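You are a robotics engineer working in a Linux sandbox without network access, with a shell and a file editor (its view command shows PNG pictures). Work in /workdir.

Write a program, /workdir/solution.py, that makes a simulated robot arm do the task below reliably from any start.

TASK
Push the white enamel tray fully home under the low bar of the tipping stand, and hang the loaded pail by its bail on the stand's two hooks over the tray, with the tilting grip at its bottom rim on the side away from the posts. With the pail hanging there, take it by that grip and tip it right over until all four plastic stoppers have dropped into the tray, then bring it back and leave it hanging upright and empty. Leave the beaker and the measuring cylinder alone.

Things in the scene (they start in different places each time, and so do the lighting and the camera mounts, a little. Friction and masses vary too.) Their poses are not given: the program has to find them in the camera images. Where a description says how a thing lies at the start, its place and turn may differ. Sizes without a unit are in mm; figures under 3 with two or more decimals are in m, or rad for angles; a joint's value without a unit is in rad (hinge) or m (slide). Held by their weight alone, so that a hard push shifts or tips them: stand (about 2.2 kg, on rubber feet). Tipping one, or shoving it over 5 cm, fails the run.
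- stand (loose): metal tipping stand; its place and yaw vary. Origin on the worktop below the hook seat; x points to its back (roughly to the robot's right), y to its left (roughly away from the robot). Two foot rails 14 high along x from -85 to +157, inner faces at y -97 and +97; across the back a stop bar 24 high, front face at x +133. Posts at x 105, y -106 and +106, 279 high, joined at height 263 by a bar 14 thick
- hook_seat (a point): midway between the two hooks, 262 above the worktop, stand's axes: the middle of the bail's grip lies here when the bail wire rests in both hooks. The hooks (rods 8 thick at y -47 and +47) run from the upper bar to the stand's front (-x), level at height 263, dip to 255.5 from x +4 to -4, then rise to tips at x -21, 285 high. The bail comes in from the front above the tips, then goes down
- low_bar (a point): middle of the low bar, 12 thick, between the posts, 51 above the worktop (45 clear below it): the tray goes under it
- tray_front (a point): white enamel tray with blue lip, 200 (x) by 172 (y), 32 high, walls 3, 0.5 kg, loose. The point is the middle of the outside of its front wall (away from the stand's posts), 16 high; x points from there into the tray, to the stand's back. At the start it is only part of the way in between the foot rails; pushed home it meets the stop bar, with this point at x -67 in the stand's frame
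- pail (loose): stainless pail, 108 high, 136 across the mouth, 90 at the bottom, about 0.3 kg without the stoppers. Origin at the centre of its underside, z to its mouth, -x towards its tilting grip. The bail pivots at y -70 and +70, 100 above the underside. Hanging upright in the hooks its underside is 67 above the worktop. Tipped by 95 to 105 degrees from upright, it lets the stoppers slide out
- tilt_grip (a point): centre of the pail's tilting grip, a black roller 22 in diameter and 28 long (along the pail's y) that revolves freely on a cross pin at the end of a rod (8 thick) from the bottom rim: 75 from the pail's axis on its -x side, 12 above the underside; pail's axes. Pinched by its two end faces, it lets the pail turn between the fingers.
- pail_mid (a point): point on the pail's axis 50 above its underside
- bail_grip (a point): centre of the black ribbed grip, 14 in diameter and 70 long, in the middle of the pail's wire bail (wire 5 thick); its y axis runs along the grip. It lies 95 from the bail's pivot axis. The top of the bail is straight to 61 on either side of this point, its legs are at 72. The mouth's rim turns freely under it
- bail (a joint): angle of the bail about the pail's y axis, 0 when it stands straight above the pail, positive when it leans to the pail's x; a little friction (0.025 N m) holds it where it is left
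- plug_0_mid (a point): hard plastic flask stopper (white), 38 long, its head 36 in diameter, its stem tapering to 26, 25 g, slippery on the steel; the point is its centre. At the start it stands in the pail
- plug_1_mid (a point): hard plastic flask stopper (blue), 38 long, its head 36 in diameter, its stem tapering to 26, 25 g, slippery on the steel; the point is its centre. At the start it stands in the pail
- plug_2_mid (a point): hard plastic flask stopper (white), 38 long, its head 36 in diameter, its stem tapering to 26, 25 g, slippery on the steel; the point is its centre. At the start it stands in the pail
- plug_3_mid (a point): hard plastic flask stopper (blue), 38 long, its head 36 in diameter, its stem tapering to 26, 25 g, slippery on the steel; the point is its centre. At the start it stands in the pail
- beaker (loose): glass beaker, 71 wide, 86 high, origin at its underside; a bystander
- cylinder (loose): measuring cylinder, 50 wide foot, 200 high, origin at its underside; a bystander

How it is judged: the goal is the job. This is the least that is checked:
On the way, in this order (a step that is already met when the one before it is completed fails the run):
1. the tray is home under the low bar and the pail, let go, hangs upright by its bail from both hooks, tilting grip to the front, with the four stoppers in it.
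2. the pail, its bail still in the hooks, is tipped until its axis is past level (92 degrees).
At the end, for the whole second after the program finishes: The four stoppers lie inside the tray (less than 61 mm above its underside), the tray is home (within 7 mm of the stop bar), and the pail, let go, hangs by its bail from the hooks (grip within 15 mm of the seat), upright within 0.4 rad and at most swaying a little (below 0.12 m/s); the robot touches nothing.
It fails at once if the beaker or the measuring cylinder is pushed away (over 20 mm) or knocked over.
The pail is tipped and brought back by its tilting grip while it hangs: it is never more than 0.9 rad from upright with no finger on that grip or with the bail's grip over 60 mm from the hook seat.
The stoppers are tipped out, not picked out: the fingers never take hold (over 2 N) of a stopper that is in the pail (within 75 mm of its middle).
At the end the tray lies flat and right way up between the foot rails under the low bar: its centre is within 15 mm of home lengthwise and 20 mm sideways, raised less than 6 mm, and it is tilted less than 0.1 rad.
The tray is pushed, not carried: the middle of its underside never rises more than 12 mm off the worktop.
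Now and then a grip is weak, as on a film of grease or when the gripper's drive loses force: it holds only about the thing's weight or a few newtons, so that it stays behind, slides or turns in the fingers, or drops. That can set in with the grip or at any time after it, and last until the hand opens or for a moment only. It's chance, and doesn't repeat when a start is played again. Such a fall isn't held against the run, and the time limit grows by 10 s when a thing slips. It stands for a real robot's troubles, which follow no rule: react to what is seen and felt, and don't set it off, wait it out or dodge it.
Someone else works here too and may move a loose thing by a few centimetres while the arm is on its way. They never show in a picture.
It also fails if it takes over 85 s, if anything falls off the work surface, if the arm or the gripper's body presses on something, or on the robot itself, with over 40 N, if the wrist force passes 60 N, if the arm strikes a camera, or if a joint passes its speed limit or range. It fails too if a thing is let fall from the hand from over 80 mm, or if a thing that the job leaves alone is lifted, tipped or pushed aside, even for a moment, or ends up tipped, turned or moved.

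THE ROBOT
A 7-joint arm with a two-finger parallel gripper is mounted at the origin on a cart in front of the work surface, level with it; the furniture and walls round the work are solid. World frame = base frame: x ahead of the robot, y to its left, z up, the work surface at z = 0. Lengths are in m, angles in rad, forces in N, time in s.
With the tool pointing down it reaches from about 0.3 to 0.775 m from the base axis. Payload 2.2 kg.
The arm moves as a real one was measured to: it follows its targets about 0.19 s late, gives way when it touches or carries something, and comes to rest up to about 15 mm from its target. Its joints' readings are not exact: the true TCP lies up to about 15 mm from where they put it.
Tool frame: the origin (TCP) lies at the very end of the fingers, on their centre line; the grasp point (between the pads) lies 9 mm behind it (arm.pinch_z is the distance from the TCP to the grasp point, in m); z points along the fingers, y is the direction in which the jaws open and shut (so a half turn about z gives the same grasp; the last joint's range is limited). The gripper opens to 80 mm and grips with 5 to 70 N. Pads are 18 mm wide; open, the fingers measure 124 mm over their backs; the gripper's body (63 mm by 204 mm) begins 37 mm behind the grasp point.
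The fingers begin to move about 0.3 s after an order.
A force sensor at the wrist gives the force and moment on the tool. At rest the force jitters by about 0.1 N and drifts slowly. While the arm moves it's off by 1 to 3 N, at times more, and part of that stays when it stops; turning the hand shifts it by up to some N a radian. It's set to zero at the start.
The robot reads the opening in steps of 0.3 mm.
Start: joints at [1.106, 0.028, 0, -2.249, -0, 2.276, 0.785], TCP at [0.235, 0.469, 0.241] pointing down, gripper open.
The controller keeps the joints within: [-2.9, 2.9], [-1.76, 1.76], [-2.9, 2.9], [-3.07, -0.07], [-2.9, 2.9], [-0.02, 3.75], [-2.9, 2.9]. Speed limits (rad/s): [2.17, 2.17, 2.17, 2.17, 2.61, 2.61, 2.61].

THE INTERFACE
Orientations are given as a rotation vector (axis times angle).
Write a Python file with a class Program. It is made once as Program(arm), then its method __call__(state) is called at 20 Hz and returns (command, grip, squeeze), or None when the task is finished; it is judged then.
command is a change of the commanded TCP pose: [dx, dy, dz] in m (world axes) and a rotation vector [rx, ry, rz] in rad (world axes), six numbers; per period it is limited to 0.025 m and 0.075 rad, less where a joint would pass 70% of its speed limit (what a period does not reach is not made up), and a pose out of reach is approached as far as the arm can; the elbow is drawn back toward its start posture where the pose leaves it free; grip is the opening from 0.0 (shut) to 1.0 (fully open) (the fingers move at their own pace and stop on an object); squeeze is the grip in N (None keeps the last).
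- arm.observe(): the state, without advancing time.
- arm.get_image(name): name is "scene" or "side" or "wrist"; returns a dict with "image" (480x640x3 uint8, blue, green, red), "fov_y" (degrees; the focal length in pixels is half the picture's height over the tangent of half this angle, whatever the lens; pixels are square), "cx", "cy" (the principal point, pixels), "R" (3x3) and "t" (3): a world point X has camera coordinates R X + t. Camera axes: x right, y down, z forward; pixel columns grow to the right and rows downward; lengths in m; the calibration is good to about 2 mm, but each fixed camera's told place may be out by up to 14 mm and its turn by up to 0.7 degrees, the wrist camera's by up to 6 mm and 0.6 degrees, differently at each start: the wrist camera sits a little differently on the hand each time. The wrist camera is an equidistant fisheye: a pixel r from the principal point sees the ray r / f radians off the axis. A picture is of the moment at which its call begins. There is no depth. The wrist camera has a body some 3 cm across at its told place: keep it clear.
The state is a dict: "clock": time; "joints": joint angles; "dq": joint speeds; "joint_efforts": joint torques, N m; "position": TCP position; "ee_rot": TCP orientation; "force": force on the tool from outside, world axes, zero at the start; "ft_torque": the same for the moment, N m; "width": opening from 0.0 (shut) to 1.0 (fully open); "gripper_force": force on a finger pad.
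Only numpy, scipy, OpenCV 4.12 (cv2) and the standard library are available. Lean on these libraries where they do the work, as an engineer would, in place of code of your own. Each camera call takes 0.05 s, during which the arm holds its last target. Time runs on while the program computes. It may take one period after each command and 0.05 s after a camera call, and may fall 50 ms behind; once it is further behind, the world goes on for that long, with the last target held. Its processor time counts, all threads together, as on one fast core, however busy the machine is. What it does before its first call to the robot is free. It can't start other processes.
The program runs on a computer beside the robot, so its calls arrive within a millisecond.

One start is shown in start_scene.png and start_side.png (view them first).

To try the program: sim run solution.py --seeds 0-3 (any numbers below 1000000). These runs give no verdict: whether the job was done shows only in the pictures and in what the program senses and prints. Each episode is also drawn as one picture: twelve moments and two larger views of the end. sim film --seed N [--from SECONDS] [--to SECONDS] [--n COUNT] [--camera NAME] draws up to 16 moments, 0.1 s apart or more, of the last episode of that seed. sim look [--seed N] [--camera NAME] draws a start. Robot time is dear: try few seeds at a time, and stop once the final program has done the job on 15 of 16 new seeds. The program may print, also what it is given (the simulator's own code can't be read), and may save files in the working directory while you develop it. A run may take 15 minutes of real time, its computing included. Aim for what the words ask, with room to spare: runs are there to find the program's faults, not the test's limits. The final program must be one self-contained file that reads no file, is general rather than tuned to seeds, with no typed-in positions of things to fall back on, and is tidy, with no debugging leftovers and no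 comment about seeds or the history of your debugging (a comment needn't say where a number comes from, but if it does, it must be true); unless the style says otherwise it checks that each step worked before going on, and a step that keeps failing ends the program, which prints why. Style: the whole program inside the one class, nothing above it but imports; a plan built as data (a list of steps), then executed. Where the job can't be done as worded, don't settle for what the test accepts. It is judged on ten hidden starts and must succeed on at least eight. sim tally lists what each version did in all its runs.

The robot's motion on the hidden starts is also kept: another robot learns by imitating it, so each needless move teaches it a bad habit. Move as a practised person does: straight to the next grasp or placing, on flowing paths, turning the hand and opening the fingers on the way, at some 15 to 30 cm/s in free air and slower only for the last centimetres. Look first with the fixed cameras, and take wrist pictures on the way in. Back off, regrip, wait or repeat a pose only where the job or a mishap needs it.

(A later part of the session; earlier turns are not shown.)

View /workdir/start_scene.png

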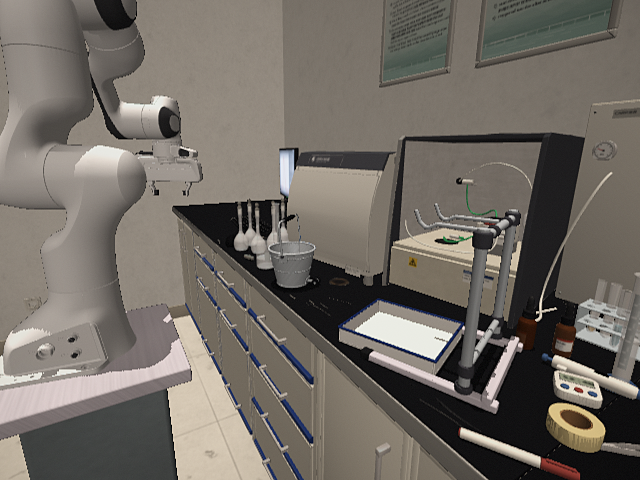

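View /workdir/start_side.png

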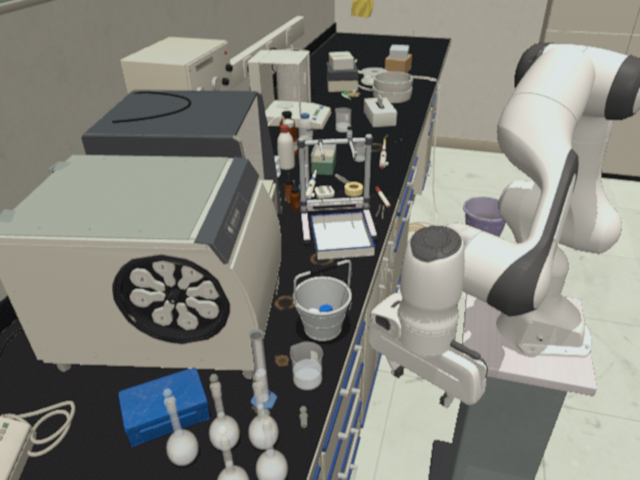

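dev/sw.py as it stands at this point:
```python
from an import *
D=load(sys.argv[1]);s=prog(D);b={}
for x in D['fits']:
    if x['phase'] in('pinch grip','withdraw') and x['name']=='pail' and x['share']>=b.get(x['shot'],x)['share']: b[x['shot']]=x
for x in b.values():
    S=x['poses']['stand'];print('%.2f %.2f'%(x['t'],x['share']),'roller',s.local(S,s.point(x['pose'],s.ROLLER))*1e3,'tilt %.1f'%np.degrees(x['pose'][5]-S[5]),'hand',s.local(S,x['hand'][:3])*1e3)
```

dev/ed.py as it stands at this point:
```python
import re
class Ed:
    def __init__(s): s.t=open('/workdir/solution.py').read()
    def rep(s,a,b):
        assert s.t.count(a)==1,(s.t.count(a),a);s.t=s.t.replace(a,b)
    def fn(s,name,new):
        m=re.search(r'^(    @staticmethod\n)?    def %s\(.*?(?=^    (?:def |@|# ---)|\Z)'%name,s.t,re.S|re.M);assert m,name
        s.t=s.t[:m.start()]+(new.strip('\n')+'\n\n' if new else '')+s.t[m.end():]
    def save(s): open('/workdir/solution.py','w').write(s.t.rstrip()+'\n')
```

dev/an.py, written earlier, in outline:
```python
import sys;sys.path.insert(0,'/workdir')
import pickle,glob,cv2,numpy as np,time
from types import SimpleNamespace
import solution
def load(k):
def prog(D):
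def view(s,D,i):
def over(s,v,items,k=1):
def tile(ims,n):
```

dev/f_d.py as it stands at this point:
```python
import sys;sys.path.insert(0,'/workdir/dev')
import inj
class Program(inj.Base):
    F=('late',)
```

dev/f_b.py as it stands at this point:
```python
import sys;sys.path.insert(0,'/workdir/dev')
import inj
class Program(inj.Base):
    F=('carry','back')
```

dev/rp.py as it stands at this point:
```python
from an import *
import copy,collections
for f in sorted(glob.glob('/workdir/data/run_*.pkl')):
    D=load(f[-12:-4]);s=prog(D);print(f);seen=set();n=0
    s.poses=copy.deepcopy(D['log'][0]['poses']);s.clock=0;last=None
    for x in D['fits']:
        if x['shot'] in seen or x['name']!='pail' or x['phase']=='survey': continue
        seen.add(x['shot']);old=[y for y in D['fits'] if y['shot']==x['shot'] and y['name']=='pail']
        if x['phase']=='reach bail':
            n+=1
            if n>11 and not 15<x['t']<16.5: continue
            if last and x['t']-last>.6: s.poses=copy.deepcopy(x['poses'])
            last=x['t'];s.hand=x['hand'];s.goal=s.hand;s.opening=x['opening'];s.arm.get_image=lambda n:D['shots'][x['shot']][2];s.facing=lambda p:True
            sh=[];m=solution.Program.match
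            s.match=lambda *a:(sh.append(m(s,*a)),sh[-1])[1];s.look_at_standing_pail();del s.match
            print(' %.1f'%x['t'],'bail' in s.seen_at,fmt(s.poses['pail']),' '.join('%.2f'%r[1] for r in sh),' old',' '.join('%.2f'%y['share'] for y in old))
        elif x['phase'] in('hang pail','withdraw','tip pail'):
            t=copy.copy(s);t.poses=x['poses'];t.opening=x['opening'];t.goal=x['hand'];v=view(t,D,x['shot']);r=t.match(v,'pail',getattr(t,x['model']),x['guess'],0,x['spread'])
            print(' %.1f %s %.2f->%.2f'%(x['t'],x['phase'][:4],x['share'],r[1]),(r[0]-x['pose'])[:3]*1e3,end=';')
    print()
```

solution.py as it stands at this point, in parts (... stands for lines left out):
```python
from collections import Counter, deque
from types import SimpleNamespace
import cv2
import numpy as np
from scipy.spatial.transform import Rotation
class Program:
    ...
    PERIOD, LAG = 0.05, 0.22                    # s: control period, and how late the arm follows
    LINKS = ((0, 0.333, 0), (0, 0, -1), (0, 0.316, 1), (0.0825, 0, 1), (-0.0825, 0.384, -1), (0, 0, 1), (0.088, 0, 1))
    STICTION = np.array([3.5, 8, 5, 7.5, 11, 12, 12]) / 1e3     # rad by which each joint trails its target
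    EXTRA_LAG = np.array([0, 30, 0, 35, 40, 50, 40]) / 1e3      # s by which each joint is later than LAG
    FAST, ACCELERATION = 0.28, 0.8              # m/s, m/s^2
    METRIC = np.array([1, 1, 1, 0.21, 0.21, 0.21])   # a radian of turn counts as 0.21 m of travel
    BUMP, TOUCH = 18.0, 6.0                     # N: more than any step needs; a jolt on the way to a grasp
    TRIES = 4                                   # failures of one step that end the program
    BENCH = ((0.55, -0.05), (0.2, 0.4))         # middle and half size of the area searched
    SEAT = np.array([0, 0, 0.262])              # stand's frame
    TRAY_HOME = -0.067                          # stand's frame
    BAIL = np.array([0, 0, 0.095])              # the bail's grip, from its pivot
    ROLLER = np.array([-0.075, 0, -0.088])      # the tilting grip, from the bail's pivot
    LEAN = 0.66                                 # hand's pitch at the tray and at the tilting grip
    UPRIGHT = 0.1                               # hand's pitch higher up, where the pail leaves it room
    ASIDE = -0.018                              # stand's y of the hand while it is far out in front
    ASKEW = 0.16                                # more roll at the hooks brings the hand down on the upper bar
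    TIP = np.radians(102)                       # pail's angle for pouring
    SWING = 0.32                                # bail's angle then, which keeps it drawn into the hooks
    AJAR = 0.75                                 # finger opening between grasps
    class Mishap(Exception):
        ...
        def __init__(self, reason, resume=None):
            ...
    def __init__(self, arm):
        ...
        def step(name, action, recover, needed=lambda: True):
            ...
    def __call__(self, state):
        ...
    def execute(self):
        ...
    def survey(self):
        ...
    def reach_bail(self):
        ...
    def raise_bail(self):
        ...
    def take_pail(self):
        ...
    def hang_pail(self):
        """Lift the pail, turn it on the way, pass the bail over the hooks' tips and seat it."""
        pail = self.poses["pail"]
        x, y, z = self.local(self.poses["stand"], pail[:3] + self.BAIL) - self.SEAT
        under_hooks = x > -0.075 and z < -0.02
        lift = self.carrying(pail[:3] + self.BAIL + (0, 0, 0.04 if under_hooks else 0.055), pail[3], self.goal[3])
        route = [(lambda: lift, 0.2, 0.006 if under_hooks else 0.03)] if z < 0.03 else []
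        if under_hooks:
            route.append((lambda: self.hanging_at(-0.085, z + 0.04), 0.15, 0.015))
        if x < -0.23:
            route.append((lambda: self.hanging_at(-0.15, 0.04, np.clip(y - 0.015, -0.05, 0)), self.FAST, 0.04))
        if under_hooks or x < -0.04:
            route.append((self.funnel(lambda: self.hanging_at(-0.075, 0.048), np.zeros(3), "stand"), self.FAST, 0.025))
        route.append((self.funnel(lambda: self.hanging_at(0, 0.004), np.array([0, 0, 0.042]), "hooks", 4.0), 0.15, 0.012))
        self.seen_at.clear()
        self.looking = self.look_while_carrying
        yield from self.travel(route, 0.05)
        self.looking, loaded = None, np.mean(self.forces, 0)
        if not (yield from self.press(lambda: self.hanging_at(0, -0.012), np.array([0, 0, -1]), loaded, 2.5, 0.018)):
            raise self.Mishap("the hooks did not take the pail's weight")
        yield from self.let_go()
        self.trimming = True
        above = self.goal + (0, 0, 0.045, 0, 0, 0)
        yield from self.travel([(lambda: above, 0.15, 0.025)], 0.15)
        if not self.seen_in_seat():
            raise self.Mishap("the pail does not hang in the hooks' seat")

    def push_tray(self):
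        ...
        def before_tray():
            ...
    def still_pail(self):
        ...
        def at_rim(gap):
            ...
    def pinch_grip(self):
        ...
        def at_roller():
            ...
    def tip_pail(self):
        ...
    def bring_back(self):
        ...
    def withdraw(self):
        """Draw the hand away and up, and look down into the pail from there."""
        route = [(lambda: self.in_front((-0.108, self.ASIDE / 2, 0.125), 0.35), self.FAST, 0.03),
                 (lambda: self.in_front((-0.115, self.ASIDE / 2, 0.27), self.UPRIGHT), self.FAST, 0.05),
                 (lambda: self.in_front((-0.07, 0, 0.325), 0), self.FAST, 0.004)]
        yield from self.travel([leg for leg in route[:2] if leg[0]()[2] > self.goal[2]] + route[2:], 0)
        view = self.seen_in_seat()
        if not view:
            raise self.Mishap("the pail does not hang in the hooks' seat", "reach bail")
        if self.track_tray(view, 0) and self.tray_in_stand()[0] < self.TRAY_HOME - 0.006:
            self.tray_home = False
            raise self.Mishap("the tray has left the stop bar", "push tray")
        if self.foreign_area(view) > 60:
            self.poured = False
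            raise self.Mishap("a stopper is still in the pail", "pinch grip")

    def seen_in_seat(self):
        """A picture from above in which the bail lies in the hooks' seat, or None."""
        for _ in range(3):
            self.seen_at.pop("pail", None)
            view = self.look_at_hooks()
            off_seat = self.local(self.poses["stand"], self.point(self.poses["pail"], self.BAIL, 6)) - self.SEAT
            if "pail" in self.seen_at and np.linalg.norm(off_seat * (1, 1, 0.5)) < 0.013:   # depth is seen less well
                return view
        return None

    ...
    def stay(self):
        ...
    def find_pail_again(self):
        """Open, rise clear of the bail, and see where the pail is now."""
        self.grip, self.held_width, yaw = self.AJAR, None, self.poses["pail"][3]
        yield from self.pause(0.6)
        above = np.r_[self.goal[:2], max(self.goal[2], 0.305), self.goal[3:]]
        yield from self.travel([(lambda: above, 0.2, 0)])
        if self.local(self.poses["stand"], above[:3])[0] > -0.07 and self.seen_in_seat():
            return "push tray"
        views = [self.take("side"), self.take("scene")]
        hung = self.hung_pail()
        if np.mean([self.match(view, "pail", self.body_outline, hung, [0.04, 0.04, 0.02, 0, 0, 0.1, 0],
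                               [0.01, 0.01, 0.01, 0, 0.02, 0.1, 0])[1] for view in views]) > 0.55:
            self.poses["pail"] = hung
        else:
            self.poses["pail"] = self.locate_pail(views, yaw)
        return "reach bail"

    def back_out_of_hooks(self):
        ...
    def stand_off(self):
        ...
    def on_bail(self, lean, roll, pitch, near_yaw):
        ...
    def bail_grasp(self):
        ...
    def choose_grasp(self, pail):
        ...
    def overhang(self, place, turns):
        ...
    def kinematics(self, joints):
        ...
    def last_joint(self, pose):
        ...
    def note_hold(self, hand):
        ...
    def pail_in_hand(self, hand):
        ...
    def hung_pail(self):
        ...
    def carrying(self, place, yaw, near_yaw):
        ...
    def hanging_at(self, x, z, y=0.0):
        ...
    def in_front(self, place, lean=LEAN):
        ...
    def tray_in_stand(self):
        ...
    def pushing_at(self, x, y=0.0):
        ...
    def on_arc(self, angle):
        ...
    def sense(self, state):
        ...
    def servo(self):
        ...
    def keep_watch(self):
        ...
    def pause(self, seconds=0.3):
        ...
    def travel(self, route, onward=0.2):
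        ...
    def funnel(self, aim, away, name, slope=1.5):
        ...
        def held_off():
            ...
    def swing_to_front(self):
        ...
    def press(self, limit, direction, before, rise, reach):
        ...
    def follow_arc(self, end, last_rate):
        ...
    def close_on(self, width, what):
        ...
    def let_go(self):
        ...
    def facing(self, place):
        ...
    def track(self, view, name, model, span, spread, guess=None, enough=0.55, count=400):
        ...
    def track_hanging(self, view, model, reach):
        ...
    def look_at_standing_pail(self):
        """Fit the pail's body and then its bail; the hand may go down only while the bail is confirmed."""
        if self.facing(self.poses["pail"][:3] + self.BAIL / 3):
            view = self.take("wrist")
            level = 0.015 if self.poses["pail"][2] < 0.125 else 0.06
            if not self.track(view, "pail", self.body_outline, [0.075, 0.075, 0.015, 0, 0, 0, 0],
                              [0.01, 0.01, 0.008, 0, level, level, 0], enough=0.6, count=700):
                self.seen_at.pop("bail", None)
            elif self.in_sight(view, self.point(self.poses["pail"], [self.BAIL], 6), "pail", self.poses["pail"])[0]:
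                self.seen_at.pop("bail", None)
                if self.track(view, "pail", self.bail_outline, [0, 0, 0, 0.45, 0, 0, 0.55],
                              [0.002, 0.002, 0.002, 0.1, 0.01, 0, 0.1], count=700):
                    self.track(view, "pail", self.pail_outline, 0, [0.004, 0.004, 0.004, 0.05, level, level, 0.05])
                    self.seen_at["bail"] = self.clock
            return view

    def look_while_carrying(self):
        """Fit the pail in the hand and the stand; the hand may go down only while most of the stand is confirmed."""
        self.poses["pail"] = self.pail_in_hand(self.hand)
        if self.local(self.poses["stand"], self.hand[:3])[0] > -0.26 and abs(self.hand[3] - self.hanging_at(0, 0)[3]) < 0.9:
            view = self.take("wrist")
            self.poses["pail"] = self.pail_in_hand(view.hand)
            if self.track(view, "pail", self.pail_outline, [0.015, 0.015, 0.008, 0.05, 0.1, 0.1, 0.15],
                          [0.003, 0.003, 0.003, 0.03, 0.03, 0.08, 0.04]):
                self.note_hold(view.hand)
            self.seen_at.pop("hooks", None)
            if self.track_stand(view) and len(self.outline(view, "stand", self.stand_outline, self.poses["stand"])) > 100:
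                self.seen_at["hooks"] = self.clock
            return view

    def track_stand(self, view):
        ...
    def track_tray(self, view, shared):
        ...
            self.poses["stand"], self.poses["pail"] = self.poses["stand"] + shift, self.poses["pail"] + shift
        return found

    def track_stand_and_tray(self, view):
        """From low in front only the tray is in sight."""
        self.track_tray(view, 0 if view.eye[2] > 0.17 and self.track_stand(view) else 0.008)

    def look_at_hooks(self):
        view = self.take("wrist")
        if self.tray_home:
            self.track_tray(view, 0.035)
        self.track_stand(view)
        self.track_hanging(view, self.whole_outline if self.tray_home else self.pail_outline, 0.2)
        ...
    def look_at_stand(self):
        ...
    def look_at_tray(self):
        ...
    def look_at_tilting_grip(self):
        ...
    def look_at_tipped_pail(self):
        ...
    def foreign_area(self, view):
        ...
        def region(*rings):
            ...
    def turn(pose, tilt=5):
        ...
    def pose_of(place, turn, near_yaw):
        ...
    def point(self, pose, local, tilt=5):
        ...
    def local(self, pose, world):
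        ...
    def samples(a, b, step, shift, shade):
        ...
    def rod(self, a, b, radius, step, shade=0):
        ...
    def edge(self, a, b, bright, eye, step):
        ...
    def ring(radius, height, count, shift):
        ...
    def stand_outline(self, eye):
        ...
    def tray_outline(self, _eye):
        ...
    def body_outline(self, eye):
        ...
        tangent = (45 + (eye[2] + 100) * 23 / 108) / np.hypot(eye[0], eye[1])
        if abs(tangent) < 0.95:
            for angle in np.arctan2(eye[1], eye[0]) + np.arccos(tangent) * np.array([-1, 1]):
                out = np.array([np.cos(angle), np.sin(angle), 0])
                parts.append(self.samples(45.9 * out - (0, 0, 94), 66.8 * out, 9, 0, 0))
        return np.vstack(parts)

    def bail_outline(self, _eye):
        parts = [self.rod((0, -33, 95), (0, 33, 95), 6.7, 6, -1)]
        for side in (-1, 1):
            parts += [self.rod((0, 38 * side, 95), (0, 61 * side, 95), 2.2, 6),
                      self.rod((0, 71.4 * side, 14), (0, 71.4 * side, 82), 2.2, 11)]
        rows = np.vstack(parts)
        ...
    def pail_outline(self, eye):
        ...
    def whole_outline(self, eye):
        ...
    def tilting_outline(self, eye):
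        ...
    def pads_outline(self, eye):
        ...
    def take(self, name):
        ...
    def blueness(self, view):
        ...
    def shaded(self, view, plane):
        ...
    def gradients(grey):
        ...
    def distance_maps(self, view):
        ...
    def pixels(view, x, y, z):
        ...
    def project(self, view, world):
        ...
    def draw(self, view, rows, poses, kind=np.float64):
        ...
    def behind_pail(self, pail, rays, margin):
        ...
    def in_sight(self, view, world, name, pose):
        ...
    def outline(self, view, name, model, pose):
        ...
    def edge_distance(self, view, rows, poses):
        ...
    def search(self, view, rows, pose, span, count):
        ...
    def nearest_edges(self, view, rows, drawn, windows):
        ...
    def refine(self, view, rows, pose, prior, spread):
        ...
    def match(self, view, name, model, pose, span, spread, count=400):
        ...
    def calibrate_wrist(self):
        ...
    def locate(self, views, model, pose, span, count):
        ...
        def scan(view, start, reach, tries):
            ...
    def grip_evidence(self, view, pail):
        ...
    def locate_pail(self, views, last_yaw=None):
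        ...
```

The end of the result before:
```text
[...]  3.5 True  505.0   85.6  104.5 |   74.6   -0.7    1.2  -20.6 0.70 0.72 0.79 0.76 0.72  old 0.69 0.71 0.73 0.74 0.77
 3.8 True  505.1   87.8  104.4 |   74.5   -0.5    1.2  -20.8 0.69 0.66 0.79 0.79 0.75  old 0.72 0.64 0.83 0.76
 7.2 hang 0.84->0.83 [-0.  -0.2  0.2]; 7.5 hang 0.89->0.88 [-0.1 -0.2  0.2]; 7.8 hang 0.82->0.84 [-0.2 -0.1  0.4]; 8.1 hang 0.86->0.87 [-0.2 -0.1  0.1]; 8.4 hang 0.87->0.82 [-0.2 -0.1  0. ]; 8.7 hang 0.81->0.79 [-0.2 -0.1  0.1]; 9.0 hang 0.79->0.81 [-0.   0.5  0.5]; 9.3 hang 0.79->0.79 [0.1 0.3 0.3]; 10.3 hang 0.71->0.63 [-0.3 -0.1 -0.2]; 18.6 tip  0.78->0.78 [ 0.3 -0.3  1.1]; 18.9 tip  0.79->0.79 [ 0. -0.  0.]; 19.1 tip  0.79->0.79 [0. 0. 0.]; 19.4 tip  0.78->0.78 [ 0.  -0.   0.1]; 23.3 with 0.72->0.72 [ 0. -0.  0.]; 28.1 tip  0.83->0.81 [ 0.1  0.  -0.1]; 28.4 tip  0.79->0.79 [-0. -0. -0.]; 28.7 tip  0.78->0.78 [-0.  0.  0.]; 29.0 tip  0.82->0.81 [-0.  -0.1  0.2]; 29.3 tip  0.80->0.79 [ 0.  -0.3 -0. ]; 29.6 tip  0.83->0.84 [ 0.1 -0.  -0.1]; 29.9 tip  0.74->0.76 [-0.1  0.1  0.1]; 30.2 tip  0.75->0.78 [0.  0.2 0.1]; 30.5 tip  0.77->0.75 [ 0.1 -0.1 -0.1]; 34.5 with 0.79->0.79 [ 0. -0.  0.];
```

```bash
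cd /workdir/dev; python3 an.py f 6459 10.8 12.5; python3 an.py l 6459 10.4 12.6 2; python3 an.py f 1463 42.2 43.8;  python3 an.py l 1463 42 43.8 2; python3 an.py l 4340 8.8 10.4 2; python3 sw.py 6459; python3 sw.py 1463; python3 sw.py 4340;  python3 an.py p 6459 10.8 14.3
```

View /workdir/pics/z.png

```text
10.86  17 hang pail  pail    0.81  566.3 -226.5  216.5 |  -82.5   -0.2   -0.5   -0.4  12ms
10.86  17 hang pail  stand   0.76  575.8 -281.1    5.7 |  -82.1   -0.8   -1.6    0.0  16ms
10.86  17 hang pail  stand S 0.76  575.8 -281.0    5.9 |  -82.1   -0.8   -1.6    0.0  44ms
11.16  18 hang pail  pail    0.77  572.0 -262.3  217.0 |  -81.9   -0.1    0.2   -0.7   4ms
11.16  18 hang pail  pail  S 0.77  572.0 -262.3  217.0 |  -81.9   -0.1    0.2   -0.7  20ms
11.16  18 hang pail  stand   0.72  574.3 -280.6    4.9 |  -82.2   -0.8   -1.5    0.0  12ms
11.16  18 hang pail  stand S 0.72  574.3 -280.6    4.9 |  -82.2   -0.8   -1.5    0.0  20ms
12.41  19 hang pail  stand   0.83  575.6 -278.9    6.5 |  -82.1   -0.8   -1.4    0.0   8ms
12.41  19 hang pail  pail    0.48  578.0 -279.2  172.2 |  -82.5    0.3   -0.5   -3.1   8ms
12.41  19 hang pail  pail  S 0.60  578.1 -287.4  173.2 |  -82.4   -0.1    3.9   -8.1  20ms
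10.46 hang pail  g [-62.2  -3.5 311.7] h [-89.7 -13.8 308.9] [-0.6 -0.8  0.2] trim [-0.2  2.9  8. ] F [ 0.4  0.1 -3.6] w 12.6 40
10.56 hang pail  g [-47.4  -2.5 312.7] h [-82.6 -10.7 309.1] [-0.4 -0.7  0.3] trim [0.8 2.5 8.3] F [-0.9  0.2 -3.6] w 12.6 40
10.71 hang pail  g [-32.5  -2.  313.2] h [-64.9  -8.1 310.6] [-0.2 -0.6  0.4] trim [1.3 2.  8.4] F [ 0.4  0.6 -3.5] w 12.6 40
10.81 hang pail  g [-18.6  -1.6 313.6] h [-52.3  -7.2 311.4] [-0.3 -0.5  0.4] trim [1.8 1.5 8.6] F [-0.1  0.5 -3.6] w 12.6 40
10.96 hang pail  g [ -9.9  -0.6 314.8] h [-32.5  -5.3 314.3] [-0.  -0.4  0.3] trim [2.3 1.1 8.7] F [ 0.6 -0.  -3.6] w 12.6 40
11.06 hang pail  g [ -3.9  -0.6 309. ] h [-20.3  -4.9 314.3] [-0.1 -0.4  0.2] trim [2.7 0.9 8.7] F [ 0.1 -0.1 -3.9] w 12.6 40
11.16 hang pail  g [ -1.7   0.3 297.6] h [-11.   -3.7 314.1] [-0.  -0.5  0.1] trim [3.3 0.8 8.9] F [ 0.1  0.1 -2.5] w 12.6 40
11.31 hang pail  g [ -0.7   0.4 287.4] h [ -1.5  -4.1 307.1] [ 0.  -0.4  0.3] trim [3.7 1.  8.9] F [ 1.1  0.5 -2.3] w 12.6 40
11.41 hang pail  g [ -0.2   0.5 280.7] h [  0.8  -4.5 297.7] [-0.  -0.1  0.6] trim [4.2 1.3 8.7] F [ 0.6 -0.1 -3.7] w 12.6 40
11.51 hang pail  g [ -0.    0.5 276.1] h [  1.8  -3.  286.5] [-0.1  0.2  0.9] trim [4.6 1.7 8.9] F [ 0.9  0.1 -3.2] w 12.6 40
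11.61 hang pail  g [  0.1   0.5 273.1] h [  1.7  -0.9 276.7] [-0.1  0.3  1. ] trim [4.8 1.9 9.2] F [ 0.2  0.6 -3.8] w 12.6 40
11.71 hang pail  g [  0.2   0.5 270.4] h [  1.1   0.9 270.6] [-0.   0.3  1.1] trim [4.8 1.9 9.2] F [-1.9 -5.1  7.7] w 12.6 40
11.81 hang pail  g [  0.2   0.5 270.4] h [  1.1   1.4 270.8] [0.  0.3 0.9] trim [4.8 1.9 9.2] F [-0.  -1.7 -0.2] w 12.6 40
11.91 hang pail  g [  0.2   0.5 270.4] h [  1.1   1.5 270.7] [0.  0.4 0.8] trim [4.8 1.9 9.2] F [-0.3 -2.   0.9] w 12.6 40
12.01 hang pail  g [  0.2   0.5 270.4] h [  1.1   1.5 270.7] [0.  0.5 0.8] trim [4.8 1.9 9.2] F [-0.5 -2.3  1.6] w 12.6 40
12.11 hang pail  g [  0.2   0.5 270.4] h [  1.2   1.7 270.7] [0.  0.5 0.7] trim [4.8 1.9 9.2] F [ 0.6 -0.4  0. ] w 14.8 0
12.21 hang pail  g [  0.4   0.4 276.4] h [  1.2   2.8 271.2] [0.  0.4 0.4] trim [4.2 2.1 9. ] F [0.8 0.1 0.6] w 23.4 0
12.31 hang pail  g [  0.7   0.2 289.9] h [  0.8   3.5 271.7] [0.1 0.4 0.3] trim [3.5 2.1 8.7] F [ 0.6 -0.2 -0.2] w 33.2 0
12.41 push tray  g [  1.6  -1.3 302.2] h [  3.2   4.  276.3] [-0.2  0.2 -0.4] trim [2.6 2.2 8.2] F [ 0.7  0.5 -0.6] w 43.0 0
12.56 push tray  g [ -2.5  -2.5 311.7] h [  5.5   5.8 299.2] [-1.9 -0.3 -1.8] trim [2.  2.4 7.7] F [0.7 0.7 1.4] w 57.3 0
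42.32 112 hang pail  pail    0.69  591.2 -218.8  219.6 |  -77.2   -0.4   -1.2   -0.5   8ms
42.32 112 hang pail  pail  S 0.69  591.2 -218.8  219.6 |  -77.2   -0.4   -1.2   -0.5  20ms
42.32 112 hang pail  stand   0.71  603.5 -243.2    5.0 |  -76.9   -0.4   -1.4    0.0   8ms
42.32 112 hang pail  stand S 0.71  603.5 -243.2    5.0 |  -76.9   -0.4   -1.4    0.0  20ms
42.62 113 hang pail  pail    0.72  598.3 -237.1  204.5 |  -77.2   -0.7   -2.6   -0.2   4ms
42.62 113 hang pail  pail  S 0.71  598.4 -237.1  204.7 |  -77.1   -0.4   -2.6   -0.2  20ms
42.62 113 hang pail  stand   0.87  603.0 -242.9    4.5 |  -76.9   -0.5   -1.3    0.0   8ms
43.67 114 hang pail  stand   0.87  603.5 -242.3    5.1 |  -76.8   -0.5   -1.2    0.0   8ms
43.67 114 hang pail  pail    0.49  605.7 -242.7  171.2 |  -76.6   -0.0    0.7   -4.1   4ms
43.67 114 hang pail  pail  S 0.56  603.6 -247.8  170.3 |  -76.3   -0.3   -0.1   -6.8  20ms
42.02 hang pail  g [-22.4  -3.5 310.4] h [-59.3 -14.6 315.3] [-0.4 -0.5  0.2] trim [0.5 1.9 8.1] F [-0.8  0.2 -4.3] w 13.1 40
42.17 hang pail  g [-12.2  -2.  308.7] h [-38.6 -11.4 310.7] [-0.2 -0.5  0.2] trim [1.1 1.5 8.3] F [ 0.1 -0.3 -4.7] w 13.1 40
42.27 hang pail  g [ -5.8  -1.  303.6] h [-26.5  -9.8 308.3] [-0.2 -0.5  0.3] trim [1.7 1.1 8.4] F [-0.2 -0.6 -4.2] w 13.1 40
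42.42 hang pail  g [ -1.8   0.1 292.7] h [ -9.3  -6.5 306.4] [-0.3 -0.5  0.4] trim [2.5 1.1 8.7] F [ 0.4  0.7 -3.9] w 13.1 40
42.52 hang pail  g [ -1.    0.1 281.4] h [ -2.5  -5.2 302.2] [-0.3 -0.6  0.4] trim [3.1 1.3 8.8] F [ 0.6  0.2 -3.1] w 13.1 40
42.62 hang pail  g [ -0.4   0.1 274.9] h [ -0.1  -4.9 293.7] [-0.3 -0.2  0.7] trim [3.6 1.6 8.8] F [-0.2 -0.6 -3.9] w 13.1 40
42.77 hang pail  g [ -0.3   0.  269.5] h [  0.5  -2.8 275.8] [-0.2  0.3  1.1] trim [3.9 1.8 9.1] F [ 0.5 -0.1 -5.5] w 13.1 40
42.87 hang pail  g [ -0.2  -0.  266.1] h [  0.1  -0.9 267.4] [-0.1  0.4  1.2] trim [4.1 2.  9.9] F [ 0.6  0.5 -4.8] w 13.1 40
42.97 hang pail  g [ -0.1  -0.1 263.4] h [ -0.5   0.8 262.6] [0.  0.5 1.2] trim [4.1 2.  9.9] F [-0.5 -4.3  2.5] w 13.1 40
43.07 hang pail  g [ -0.1  -0.1 263.4] h [ -0.3   1.2 262.6] [0.1 0.5 1. ] trim [4.1 2.  9.9] F [-0.7 -1.8 -1.7] w 13.1 40
43.17 hang pail  g [ -0.1  -0.1 263.4] h [ -0.3   1.4 262.6] [0.2 0.6 0.9] trim [4.1 2.  9.9] F [-0.4 -2.  -1.2] w 13.1 40
43.27 hang pail  g [ -0.1  -0.1 263.4] h [ -0.3   1.4 262.6] [0.2 0.7 0.8] trim [4.1 2.  9.9] F [-0.3 -2.1 -0.9] w 13.1 40
43.37 hang pail  g [ -0.1  -0.1 263.4] h [ -0.2   1.7 262.7] [0.2 0.8 0.7] trim [4.1 2.  9.9] F [-0.1 -0.4 -0.4] w 15.1 0
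43.47 hang pail  g [  0.   -0.1 269.4] h [ -0.3   3.2 263.2] [0.2 0.7 0.4] trim [ 3.4  1.8 10. ] F [0.1 0.2 0.1] w 23.6 0
43.57 hang pail  g [  0.3  -0.3 282.9] h [ -1.    4.1 264. ] [0.3 0.7 0.2] trim [2.5 1.4 9.9] F [-0.3  0.1 -0.9] w 33.4 0
43.67 push tray  g [ -0.2  -1.3 296.2] h [  0.1   5.  270.4] [ 0.1  0.4 -0.5] trim [1.4 1.1 9.4] F [-0.3  0.4 -2. ] w 43.5 0
 8.80 hang pail  g [-17.1  -3.  310.1] h [-43.6  -9.2 312. ] [-0.2 -0.4  0.2] trim [2.  1.8 9.1] F [-0.2  0.1 -4.8] w 13.1 40
 8.90 hang pail  g [ -8.6  -2.2 308.2] h [-31.3  -7.8 309.8] [-0.2 -0.4  0.3] trim [2.4 1.5 9.3] F [-0.2 -0.5 -4.7] w 13.1 40
 9.00 hang pail  g [ -3.6  -1.3 301.1] h [-20.2  -6.2 308.5] [-0.2 -0.5  0.3] trim [2.8 1.3 9.5] F [-0.2  0.2 -4.7] w 13.1 40
 9.15 hang pail  g [ -1.7  -1.1 288.3] h [ -6.   -4.9 305. ] [-0.2 -0.6  0.4] trim [3.2 1.4 9.8] F [ 0.7  0.2 -5. ] w 13.1 40
 9.25 hang pail  g [ -0.9  -1.1 278.9] h [ -1.7  -4.9 299.9] [-0.3 -0.5  0.6] trim [3.6 1.7 9.7] F [ 0.3 -0.2 -3.7] w 13.1 40
 9.40 hang pail  g [ -0.2  -1.  274.3] h [  1.5  -2.8 288.3] [-0.2 -0.2  0.7] trim [3.8 2.  9.6] F [-0.2 -0.3 -0.1] w 17.6 0
 9.50 hang pail  g [  0.   -1.1 282.9] h [  2.1  -1.4 282.1] [-0.2 -0.1  0.7] trim [3.8 2.  9.6] F [-0.4  0.1  0.3] w 17.9 0
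 9.60 hang pail  g [  0.   -1.1 282.9] h [  1.8  -0.8 279.1] [-0.1  0.1  0.8] trim [3.8 2.  9.6] F [-0.2  0.2 -0.6] w 15.6 0
 9.70 hang pail  g [  0.   -1.1 282.9] h [  1.8  -0.1 279.9] [-0.1  0.1  0.7] trim [3.8 2.  9.6] F [-0.3  0.  -0.1] w 7.0 0
 9.80 hang pail  g [  0.   -1.1 282.9] h [  2.1   0.6 280.8] [-0.1  0.1  0.5] trim [3.8 2.  9.6] F [-0.1 -0.3  0.1] w 5.0 0
 9.90 hang pail  g [  0.   -1.1 282.9] h [  2.2   0.9 281.3] [-0.1  0.2  0.4] trim [3.8 2.  9.6] F [-0.2 -0.4  0.2] w 13.6 0
10.00 hang pail  g [  0.   -1.1 282.9] h [  2.2   1.  281.4] [-0.1  0.3  0.3] trim [3.8 2.  9.6] F [-0.4 -0.3  0.2] w 23.4 0
10.10 hang pail  g [  0.1  -1.1 288.9] h [  2.1   1.1 281.3] [-0.1  0.4  0.3] trim [ 3.2  2.4 10. ] F [-0.4 -0.3 -0.1] w 33.2 0
10.20 hang pail  g [  0.5  -1.2 302.4] h [  2.1   1.5 282. ] [-0.1  0.4  0.2] trim [ 2.5  2.8 10.3] F [-0.3 -0.5 -1.2] w 43.2 0
10.30 push tray  g [  0.1  -1.7 316.3] h [  2.9   3.4 289.5] [-0.3  0.3 -0.4] trim [ 1.6  3.2 10.1] F [ 0.1  0.4 -1.9] w 53.1 0
17.76 0.69 roller [-64.6  -4.4  70.2] tilt -4.7 hand [-103.5  -12.    66.5]
18.06 0.75 roller [-67.2  -4.4  72.9] tilt -7.3 hand [-101.9   -6.3   97.5]
18.36 0.84 roller [-67.4  -4.6  72.8] tilt -2.0 hand [-86.6  -7.1  89. ]
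27.16 0.78 roller [-71.6  -0.9  81.2] tilt 0.1 hand [-87.1   0.4 323.5]
48.82 0.78 roller [-69.   -4.6  75.8] tilt 3.4 hand [-103.   -12.8   67.9]
49.12 0.78 roller [-68.2  -3.8  76. ] tilt -1.7 hand [-100.1   -7.    98.2]
49.42 0.82 roller [-69.4  -4.2  76.3] tilt -1.2 hand [-85.4  -6.7  90.4]
58.07 0.72 roller [-69.9  -2.1  77.3] tilt -0.6 hand [-90.    1.5 320.1]
15.55 0.80 roller [-66.3  -8.4  72.8] tilt -2.1 hand [-102.7  -14.6   64.7]
15.85 0.87 roller [-65.6  -7.7  73.2] tilt -2.5 hand [-101.1   -8.8   95.2]
16.15 0.78 roller [-65.   -7.6  73.1] tilt -4.8 hand [-86.   -9.2  88.6]
23.30 0.75 roller [-75.   -3.1  81.9] tilt 2.3 hand [-84.5   2.2 324.4]
23.50 0.79 roller [-75.4  -3.3  82.3] tilt 2.5 hand [-82.2   5.1 324.2]
23.80 0.90 roller [-74.5  -3.2  81.5] tilt 2.5 hand [-91.4   6.5 315. ]
24.10 0.90 roller [-75.   -3.3  82.1] tilt 2.6 hand [-122.8  -11.4  277.2]
24.40 0.94 roller [-73.7  -3.5  80.2] tilt 3.6 hand [-140.   -36.6  238.3]
24.70 0.89 roller [-74.5  -3.8  81.3] tilt 3.9 hand [-133.8  -39.7  204.5]
25.00 0.90 roller [-74.6  -3.9  81.3] tilt 3.7 hand [-123.2  -37.   169. ]
25.30 0.80 roller [-76.5  -5.5  82.2] tilt 2.9 hand [-111.8  -29.3  138.6]
25.60 0.78 roller [-75.7  -6.1  81.1] tilt 0.4 hand [-106.4  -20.9  107.6]
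25.90 0.90 roller [-76.3  -6.3  81.2] tilt 3.4 hand [-84.5 -12.2  92.3]
34.55 0.79 roller [-72.8  -3.5  80.1] tilt 1.1 hand [-84.9  -0.3 324.3]
```

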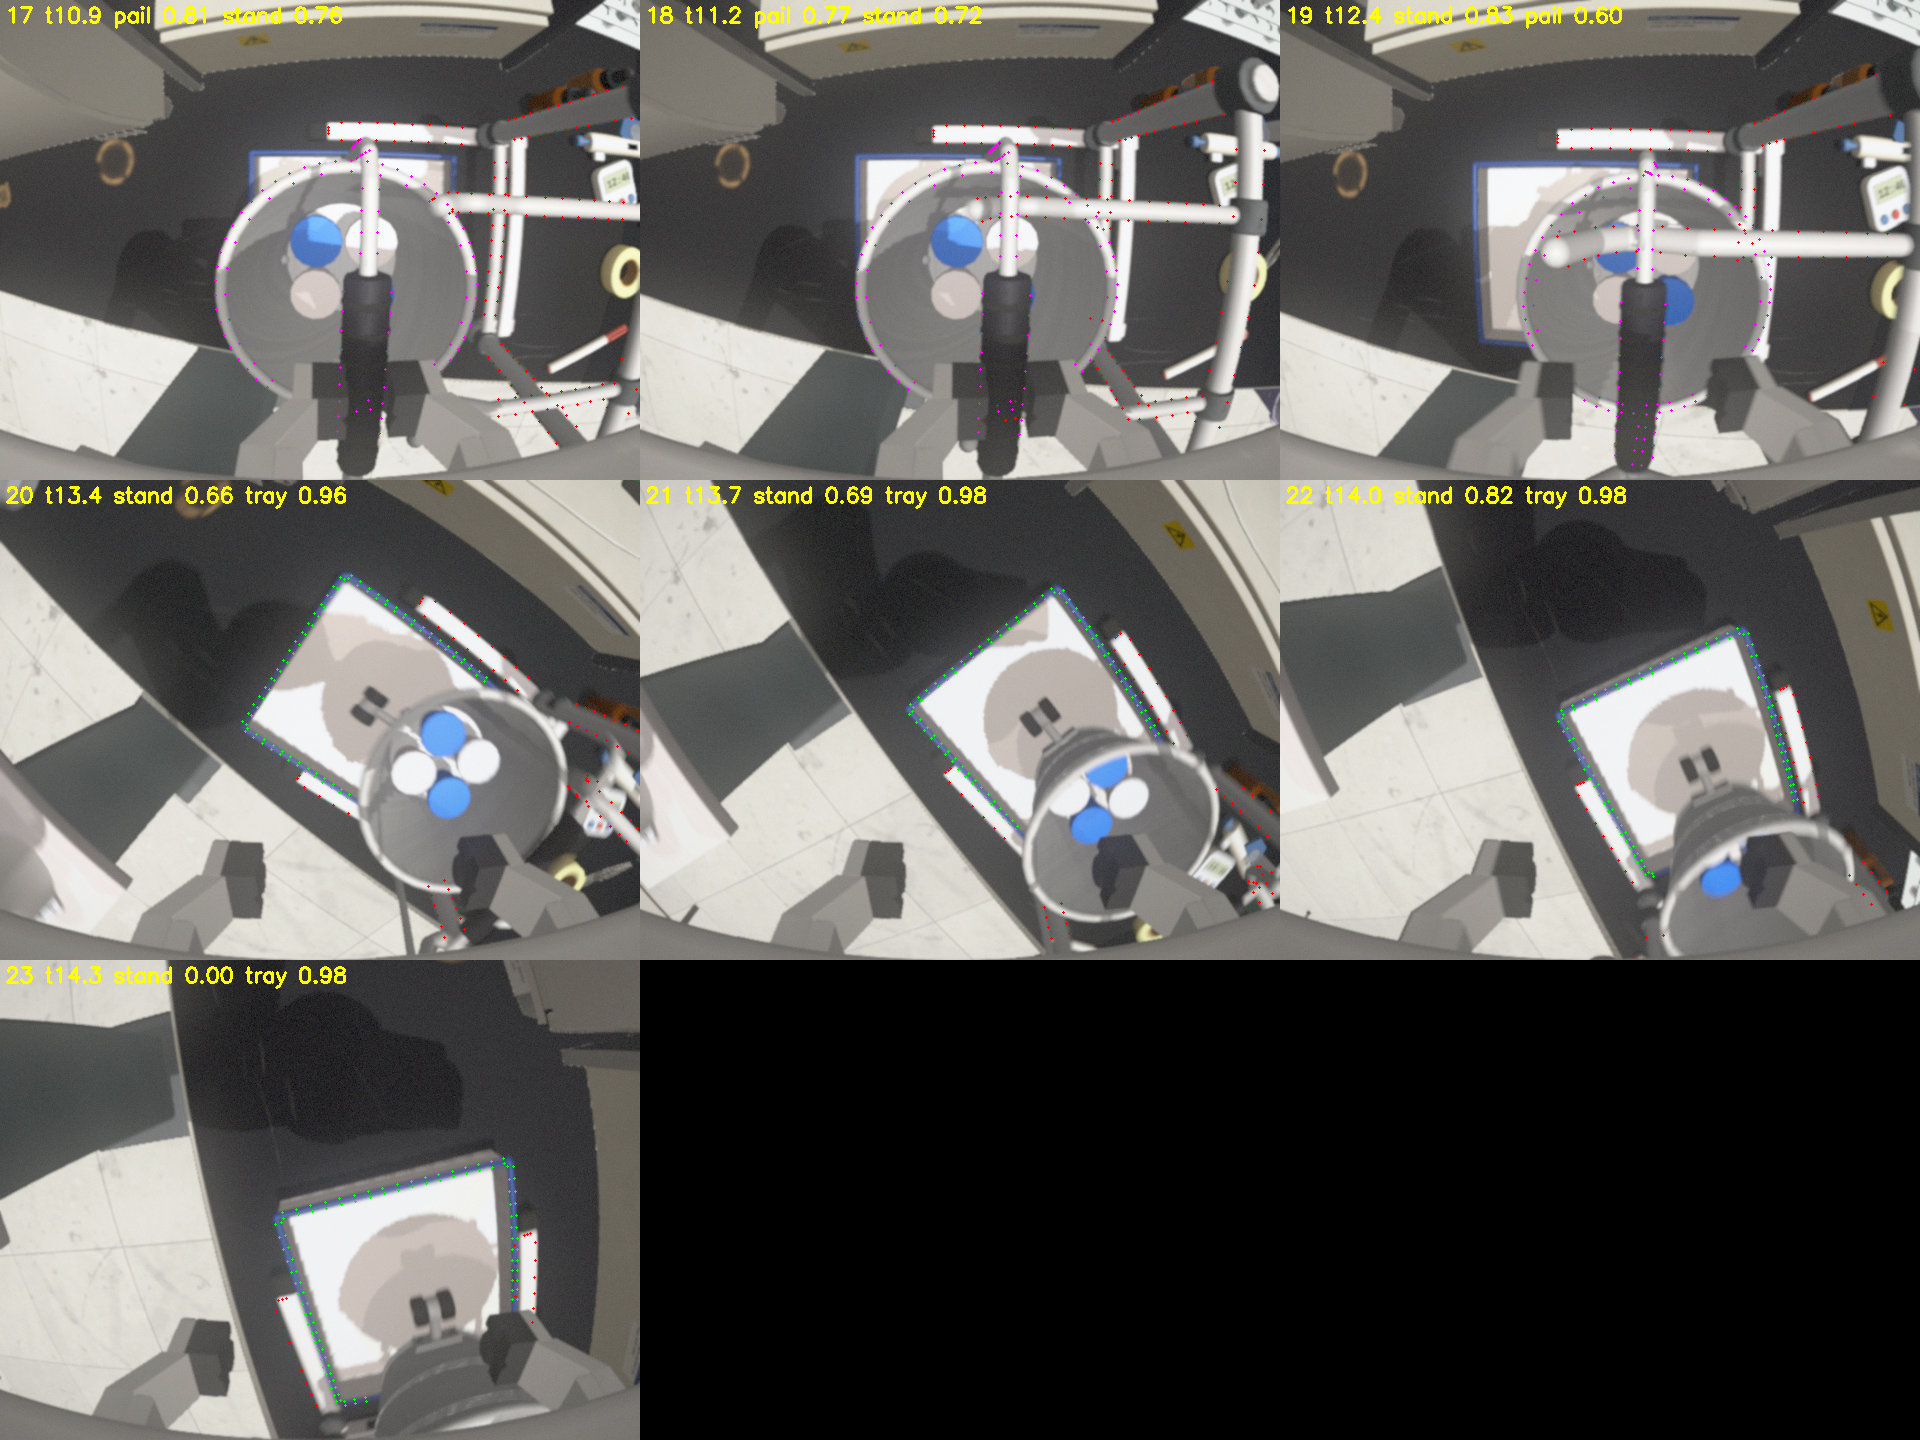

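```bash
cd /workdir/dev && cat > p9.py <<'E'
from ed import Ed
e=Ed()
e.fn('bail_outline','''
    def grip_outline(self, _eye):
        """The straight top of the bail."""
        parts = [self.rod((0, 38 * side, 95), (0, 61 * side, 95), 2.2, 6) for side in (-1, 1)]
        return np.vstack(parts + [self.rod((0, -33, 95), (0, 33, 95), 6.7, 4, -1)]) + np.eye(9)[8]

    def bail_outline(self, eye):
        legs = [self.rod((0, y, 14), (0, y, 82), 2.2, 11) + np.eye(9)[8] for y in (-71.4, 71.4)]
        return np.vstack(legs + [self.grip_outline(eye)])
''')
e.fn('seen_in_seat','''
    def in_seat(self, view):
        """Whether a picture from above shows the bail's grip in the hooks' seat."""
        self.poses["pail"] = self.hung_pail()
        if self.tray_home:
            self.track_tray(view, 0.035)
        self.track_stand(view)
        bail, share = self.match(view, "pail", self.grip_outline, self.hung_pail(), [0.014, 0.014, 0.006, 0, 0, 0, 0],
                                 [0.004, 0.004, 0.004, 0.03, 0.005, 0, 0])
        off_seat = self.local(self.poses["stand"], self.point(bail, self.BAIL, 6)) - self.SEAT
        print('seat',round(share,2),off_seat*1e3)
        return share > 0.45 and np.linalg.norm(off_seat * (1, 0.7, 0.5)) < 0.011     # x is seen best, and matters most
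''')
e.fn('look_at_hooks','')
e.rep('if not self.seen_in_seat():','if not self.in_seat(self.take("wrist")):')
e.rep('and self.seen_in_seat():','and self.in_seat(self.take("wrist")):')
e.rep('''        view = self.seen_in_seat()
        if not view:
''','''        view = self.take("wrist")
        if not self.in_seat(view):
''')
e.rep('''        if self.foreign_area(view) > 60:''','''        self.track_hanging(view, self.whole_outline, 0.2)
        if self.foreign_area(view) > 60:''')
e.save()
E
python3 p9.py; cat > st.py <<'E'
from an import *
import copy
for f in sorted(glob.glob('/workdir/data/run_*.pkl')):
    D=load(f[-12:-4]);s=prog(D)
    H=[x for x in D['fits'] if x['phase']=='hang pail' and x['name']=='stand'];H=[x for x in H if x['shot']==H[-1]['shot']][:1]
    W={};[W.setdefault(x['shot'],x) for x in D['fits'] if x['phase']=='withdraw']
    for x in H+list(W.values()):
        s.goal=x['hand'];s.opening=x['opening'];s.clock=0;s.tray_home=x['phase']=='withdraw';s.seen_at={'tray':0};v=view(s,D,x['shot'])
        for k in range(3):
            s.poses=copy.deepcopy(x['poses']);print(x['phase'],end=' ');r=s.in_seat(v)
        for d in(-.04,.03):
            s.SEAT=solution.Program.SEAT+(d,0,0);s.poses=copy.deepcopy(x['poses']);print('     neg',end=' ');s.in_seat(v);del s.SEAT
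E
python3 st.py; python3 rp.py | grep -v hang
```

```text
hang pail seat 0.9 [ 1.9 -3.7  0.4]
hang pail seat 0.92 [ 2.1 -4.2 -0.9]
hang pail seat 0.92 [ 2.  -4.7 -2.3]
     neg seat 0.0 [ 2.4 -1.3 -0. ]
     neg seat 0.0 [ 2.3 -1.2 -0. ]
withdraw seat 0.52 [-0.4 -3.2 -3.8]
withdraw seat 0.52 [-0.8 -3.1 -2.8]
withdraw seat 0.55 [-4.9  0.5  0.7]
     neg seat 0.17 [18.2 -6.4  3.6]
     neg seat 0.0 [ 3.1 -1.2 -0.1]
hang pail seat 0.87 [-0.4  3.8  2.7]
hang pail seat 0.86 [-0.4  1.6  3.6]
hang pail seat 0.89 [-0.4  4.1  4.1]
     neg seat 0.0 [ 2.  -0.9 -0. ]
     neg seat 0.0 [ 2.1 -0.8 -0. ]
withdraw seat 0.61 [ 2.1 -1.2 -3.7]
withdraw seat 0.61 [ 0.6 -1.  -4.5]
withdraw seat 0.61 [ 1.2 -0.5 -4.9]
     neg seat 0.14 [ 18.1 -17.2   3. ]
     neg seat 0.0 [ 2.4 -0.9 -0. ]
hang pail seat 0.94 [  0.7 -10.3  -1. ]
hang pail seat 0.81 [  0.8 -17.6  -3.3]
hang pail seat 0.96 [  0.7 -11.7  -1.6]
     neg seat 0.0 [ 2.4 -0.8 -0. ]
     neg seat 0.15 [15.5  4.7 -5.3]
withdraw seat 0.63 [-5.1 -4.3  3.2]
withdraw seat 0.67 [-4.3 -4.4  2.5]
withdraw seat 0.61 [-6.1 -4.5  4.1]
     neg seat 0.19 [ 16.5 -24.3   5.2]
     neg seat 0.0 [ 3.2 -0.5 -0.1]
withdraw seat 0.68 [-7.2 -3.9  2.7]
withdraw seat 0.63 [-2.8 -3.1  0.7]
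withdraw seat 0.62 [-1.5 -2.2 -0.6]
     neg seat 0.19 [12.8 -7.8  7.7]
     neg seat 0.0 [ 2.8 -0.5 -0. ]
/workdir/data/run_25306459.pkl
 2.4 False  543.6   92.3   91.2 |  132.4    0.2    0.1   -8.6 0.20 0.77  old 0.27 0.81
 2.7 False  526.8  100.0  114.0 |  132.4   -0.0    1.5   -8.6 0.58 0.87  old 0.57 0.61
 3.0 False  526.6   98.3  114.0 |  132.4   -0.4    2.0   -8.6 0.71 0.71  old 0.63 0.69
 3.3 False  526.6   96.7  112.2 |  132.4   -0.3    2.4   -8.6 0.76 0.76 0.54 0.56  old 0.55 0.87 0.52 0.52
 3.6 True  526.8   95.0  111.7 |  135.1    0.1    2.4   -8.8 0.81 0.64 0.64 0.74  old 0.89 0.63 0.65 0.76
 3.9 True  526.5   95.2  108.8 |  134.4   -0.2    2.1   -8.7 0.90 0.85 0.87  old 0.89 0.81 0.89
 4.2 True  524.8   97.4  106.0 |  134.5   -0.4    1.8   -8.9 0.88 0.90 0.89  old 0.87 0.87 0.86
 4.5 True  523.6   99.3  106.1 |  134.3   -0.4    1.7   -8.9 0.86 0.84 0.85  old 0.83 0.85 0.82
/workdir/data/run_25311463.pkl
 2.5 False  535.8   46.1   99.5 |  128.3    0.2    0.4   -8.6 0.25 0.67  old 0.22 0.72
 2.8 False  533.6   47.0  102.5 |  128.3    0.6    0.8   -8.6 0.71 0.73  old 0.73 0.71
 3.1 True  528.9   47.9  112.6 |  130.6    0.5    1.9   -4.2 0.86 0.57 0.55 0.81  old 0.68 0.68 0.47 0.41
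 3.4 True  529.4   45.9  110.8 |  128.8    0.5    2.2   -5.1 0.82 0.88 0.86  old 0.64 0.82 0.54 0.42
 3.7 True  529.3   44.6  109.8 |  129.0    0.5    2.1   -5.4 0.87 0.83 0.83  old 0.68 0.89 0.53 0.53
 4.0 True  529.0   44.4  109.0 |  129.2    0.3    2.0   -5.6 0.90 0.83 0.85  old 0.64 0.91 0.47 0.42
 4.3 True  529.0   44.6  108.8 |  129.3    0.2    2.1   -5.6 0.90 0.72 0.72 0.80  old 0.89 0.16 0.44
 4.6 True  529.0   44.7  108.9 |  129.3    0.1    2.2   -5.6 0.90 0.68 0.67 0.80  old 0.89 0.26 0.35
 4.9 True  529.0   44.7  108.9 |  129.3    0.2    2.1   -5.6 0.89 0.68 0.68 0.81  old 0.93 0.23 0.34
 5.2 True  529.0   44.8  108.8 |  129.2    0.2    2.0   -5.6 0.89 0.71 0.71 0.80  old 0.91 0.21 0.32
 5.5 True  529.0   44.8  108.9 |  129.2    0.2    2.0   -5.6 0.89 0.68 0.68 0.80  old 0.91 0.27 0.37
 15.4 True  529.1   42.4  108.9 |  129.0    0.1    0.6   -0.9 0.12 0.88 0.64 0.65 0.78  old 0.12 0.89 0.34 0.32
 15.7 True  529.0   42.6  108.8 |  128.8    0.0    1.0   -1.0 0.88 0.61 0.62 0.77  old 0.91 0.31 0.34
 16.0 True  529.0   44.1  108.2 |  129.3    0.1    1.4   -1.0 0.87 0.65 0.62 0.77  old 0.88 0.37 0.35
 16.3 True  528.9   44.4  108.1 |  129.3    0.1    1.6   -1.1 0.88 0.71 0.71 0.77  old 0.95 0.32 0.37
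/workdir/data/run_25464340.pkl
 1.7 False  508.8   96.5  112.2 |   76.2   -0.5    0.2  -22.9 0.45 0.95  old 0.46 0.94
 2.0 False  508.2   94.4  111.4 |   76.2   -0.5    0.6  -22.9 0.97  old 0.97
 2.3 False  507.4   91.9  110.4 |   76.2   -0.7    0.7  -22.9 0.90  old 0.90
 2.6 False  506.6   89.0  108.9 |   76.2   -1.1    0.9  -22.9 0.87  old 0.86
 2.9 True  506.3   85.7  107.2 |   74.1   -0.8    1.3  -20.5 0.79 0.87 0.46 0.86 0.80  old 0.82 0.43 0.88 0.85
 3.2 True  505.4   84.2  105.9 |   74.0   -0.8    1.3  -20.4 0.71 0.80 0.74 0.76 0.75  old 0.81 0.73 0.73 0.79
 3.5 True  505.0   85.6  104.5 |   74.6   -0.7    1.2  -20.6 0.71 0.71 0.81 0.74  old 0.69 0.71 0.73 0.74 0.77
 3.8 True  505.1   87.8  104.3 |   74.6   -0.5    1.2  -20.8 0.68 0.66 0.81 0.77  old 0.72 0.64 0.83 0.76
```

```bash
cd /workdir/dev && cat > p9.py <<'E'
from ed import Ed
e=Ed()
e.rep('''        bail, share = self.match(view, "pail", self.grip_outline, self.hung_pail(), [0.014, 0.014, 0.006, 0, 0, 0, 0],
                                 [0.004, 0.004, 0.004, 0.03, 0.005, 0, 0])
        off_seat = self.local(self.poses["stand"], self.point(bail, self.BAIL, 6)) - self.SEAT
        print('seat',round(share,2),off_seat*1e3)
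        return share > 0.45 and np.linalg.norm(off_seat * (1, 0.7, 0.5)) < 0.011     # x is seen best, and matters most
''','''        along_hooks = [np.r_[0.016 * self.turn(self.poses["stand"])[:, 0], 0, 0, 0, 0]]
        bail, share = self.match(view, "pail", self.grip_outline, self.hung_pail(), along_hooks,
                                 [0.004, 0.004, 0.004, 0.03, 0.005, 0, 0], 60)
        off_seat = self.local(self.poses["stand"], self.point(bail, self.BAIL, 6)) - self.SEAT
        print('seat',round(share,2),off_seat*1e3)
        return share > 0.38 and np.linalg.norm(off_seat) < 0.013
''')
e.save()
E
python3 p9.py; python3 st.py;  sed -i "/print('seat'/d" ../solution.py; cd ..; rm data/run_*; sim run dev/f_d.py --seeds 14; sim run dev/f_b.py --seeds 13
```

```text
hang pail seat 0.9 [ 1.9 -1.2  0.5]
hang pail seat 0.9 [ 1.9 -1.2  0.5]
hang pail seat 0.9 [ 1.9 -1.2  0.5]
     neg seat 0.0 [ 2.4 -1.3 -0. ]
     neg seat 0.0 [ 2.3 -1.2 -0. ]
withdraw seat 0.62 [-3.4 -0.4 -0.8]
withdraw seat 0.57 [-4.3  0.2 -0.7]
withdraw seat 0.6 [-4.  -0.2 -0.7]
     neg seat 0.16 [22.6 -4.4 -0.6]
     neg seat 0.0 [ 3.1 -0.9 -0.1]
hang pail seat 0.87 [-0.3 -0.4  1.6]
hang pail seat 0.87 [-0.3 -0.4  1.6]
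hang pail seat 0.87 [-0.3 -0.4  1.6]
     neg seat 0.0 [ 2.  -0.9 -0. ]
     neg seat 0.0 [ 2.1 -0.8 -0. ]
withdraw seat 0.5 [-1.4  0.3 -0.8]
withdraw seat 0.53 [-3.7  0.8 -1. ]
withdraw seat 0.5 [-1.3  0.3 -0.9]
     neg seat 0.13 [ 7.3 -2.3  0. ]
     neg seat 0.0 [ 2.5 -0.8 -0. ]
hang pail seat 0.88 [ 0.9 -0.6 -0.4]
hang pail seat 0.9 [ 0.9 -0.6 -0.4]
hang pail seat 0.9 [ 0.9 -0.6 -0.3]
     neg seat 0.0 [ 2.4 -0.8 -0. ]
     neg seat 0.14 [11.3 -2.4 -0.2]
withdraw seat 0.61 [-1.7 -0.   0. ]
withdraw seat 0.61 [-1.8  0.   0. ]
withdraw seat 0.58 [-1.6  0.  -0.1]
     neg seat 0.14 [21.3 -3.9  0.5]
     neg seat 0.0 [ 3.2 -0.5 -0.1]
withdraw seat 0.6 [-3.6  0.5 -0.4]
withdraw seat 0.6 [-3.5  0.5 -0.4]
withdraw seat 0.6 [-3.5  0.5 -0.4]
     neg seat 0.35 [27.3 -4.5 -0.9]
     neg seat 0.0 [ 2.8 -0.4 -0. ]
seed 14: ran (12.14 s, 0.24 s of it while the program computed)
  peaks (forces smoothed over 0.04 s; joint_speed as a share of its limit): {'wrist_N': 5.6, 'joint_speed': 0.47}
  printed:
    inject late 8.4083
    9.3 s, hang pail: it slipped from the fingers
    9.9 s, reach bail: the bail lies too far over to be taken from above
    Giving up: no upright pail is to be seen on the worktop
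    survey@0.0 reach bail@0.4 take pail@4.9 hang pail@5.8 REC hang pail@9.3 reach bail@9.9 REC reach bail@9.9
    data/run_25681322.pkl q7 0.34..2.85
seed 14 drawn, picture: /workdir/pics/film_39_14.png
1 run
seed 13: ran (52.71 s, 0.41 s of it while the program computed)
  peaks (forces smoothed over 0.04 s; joint_speed as a share of its limit): {'wrist_N': 14.99, 'joint_speed': 0.55}
  printed:
    inject carry 5.325
    6.1 s, hang pail: it slipped from the fingers
    16.8 s, reach bail: no steady sight of the thing to reach for
    inject back 36.625
    37.4 s, bring back: it slipped from the fingers
    43.6 s, withdraw: the pail does not hang in the hooks' seat
    survey@0.0 reach bail@0.3 take pail@3.6 hang pail@4.7 REC hang pail@6.1 reach bail@6.7 REC reach bail@16.8 reach bail@18.4 take pail@20.6 hang pail@21.5 push tray@25.7 pinch grip@30.8 tip pail@32.5 bring back@36.1 REC bring back@37.4 still pail@37.8 withdraw@42.5 REC withdraw@43.6 reach bail@43.7 take pail@46.3 hang pail@47.3 withdraw@49.3
    data/run_26115816.pkl q7 -1.45..0.79
seed 13 drawn, picture: /workdir/pics/film_40_13.png
1 run
```

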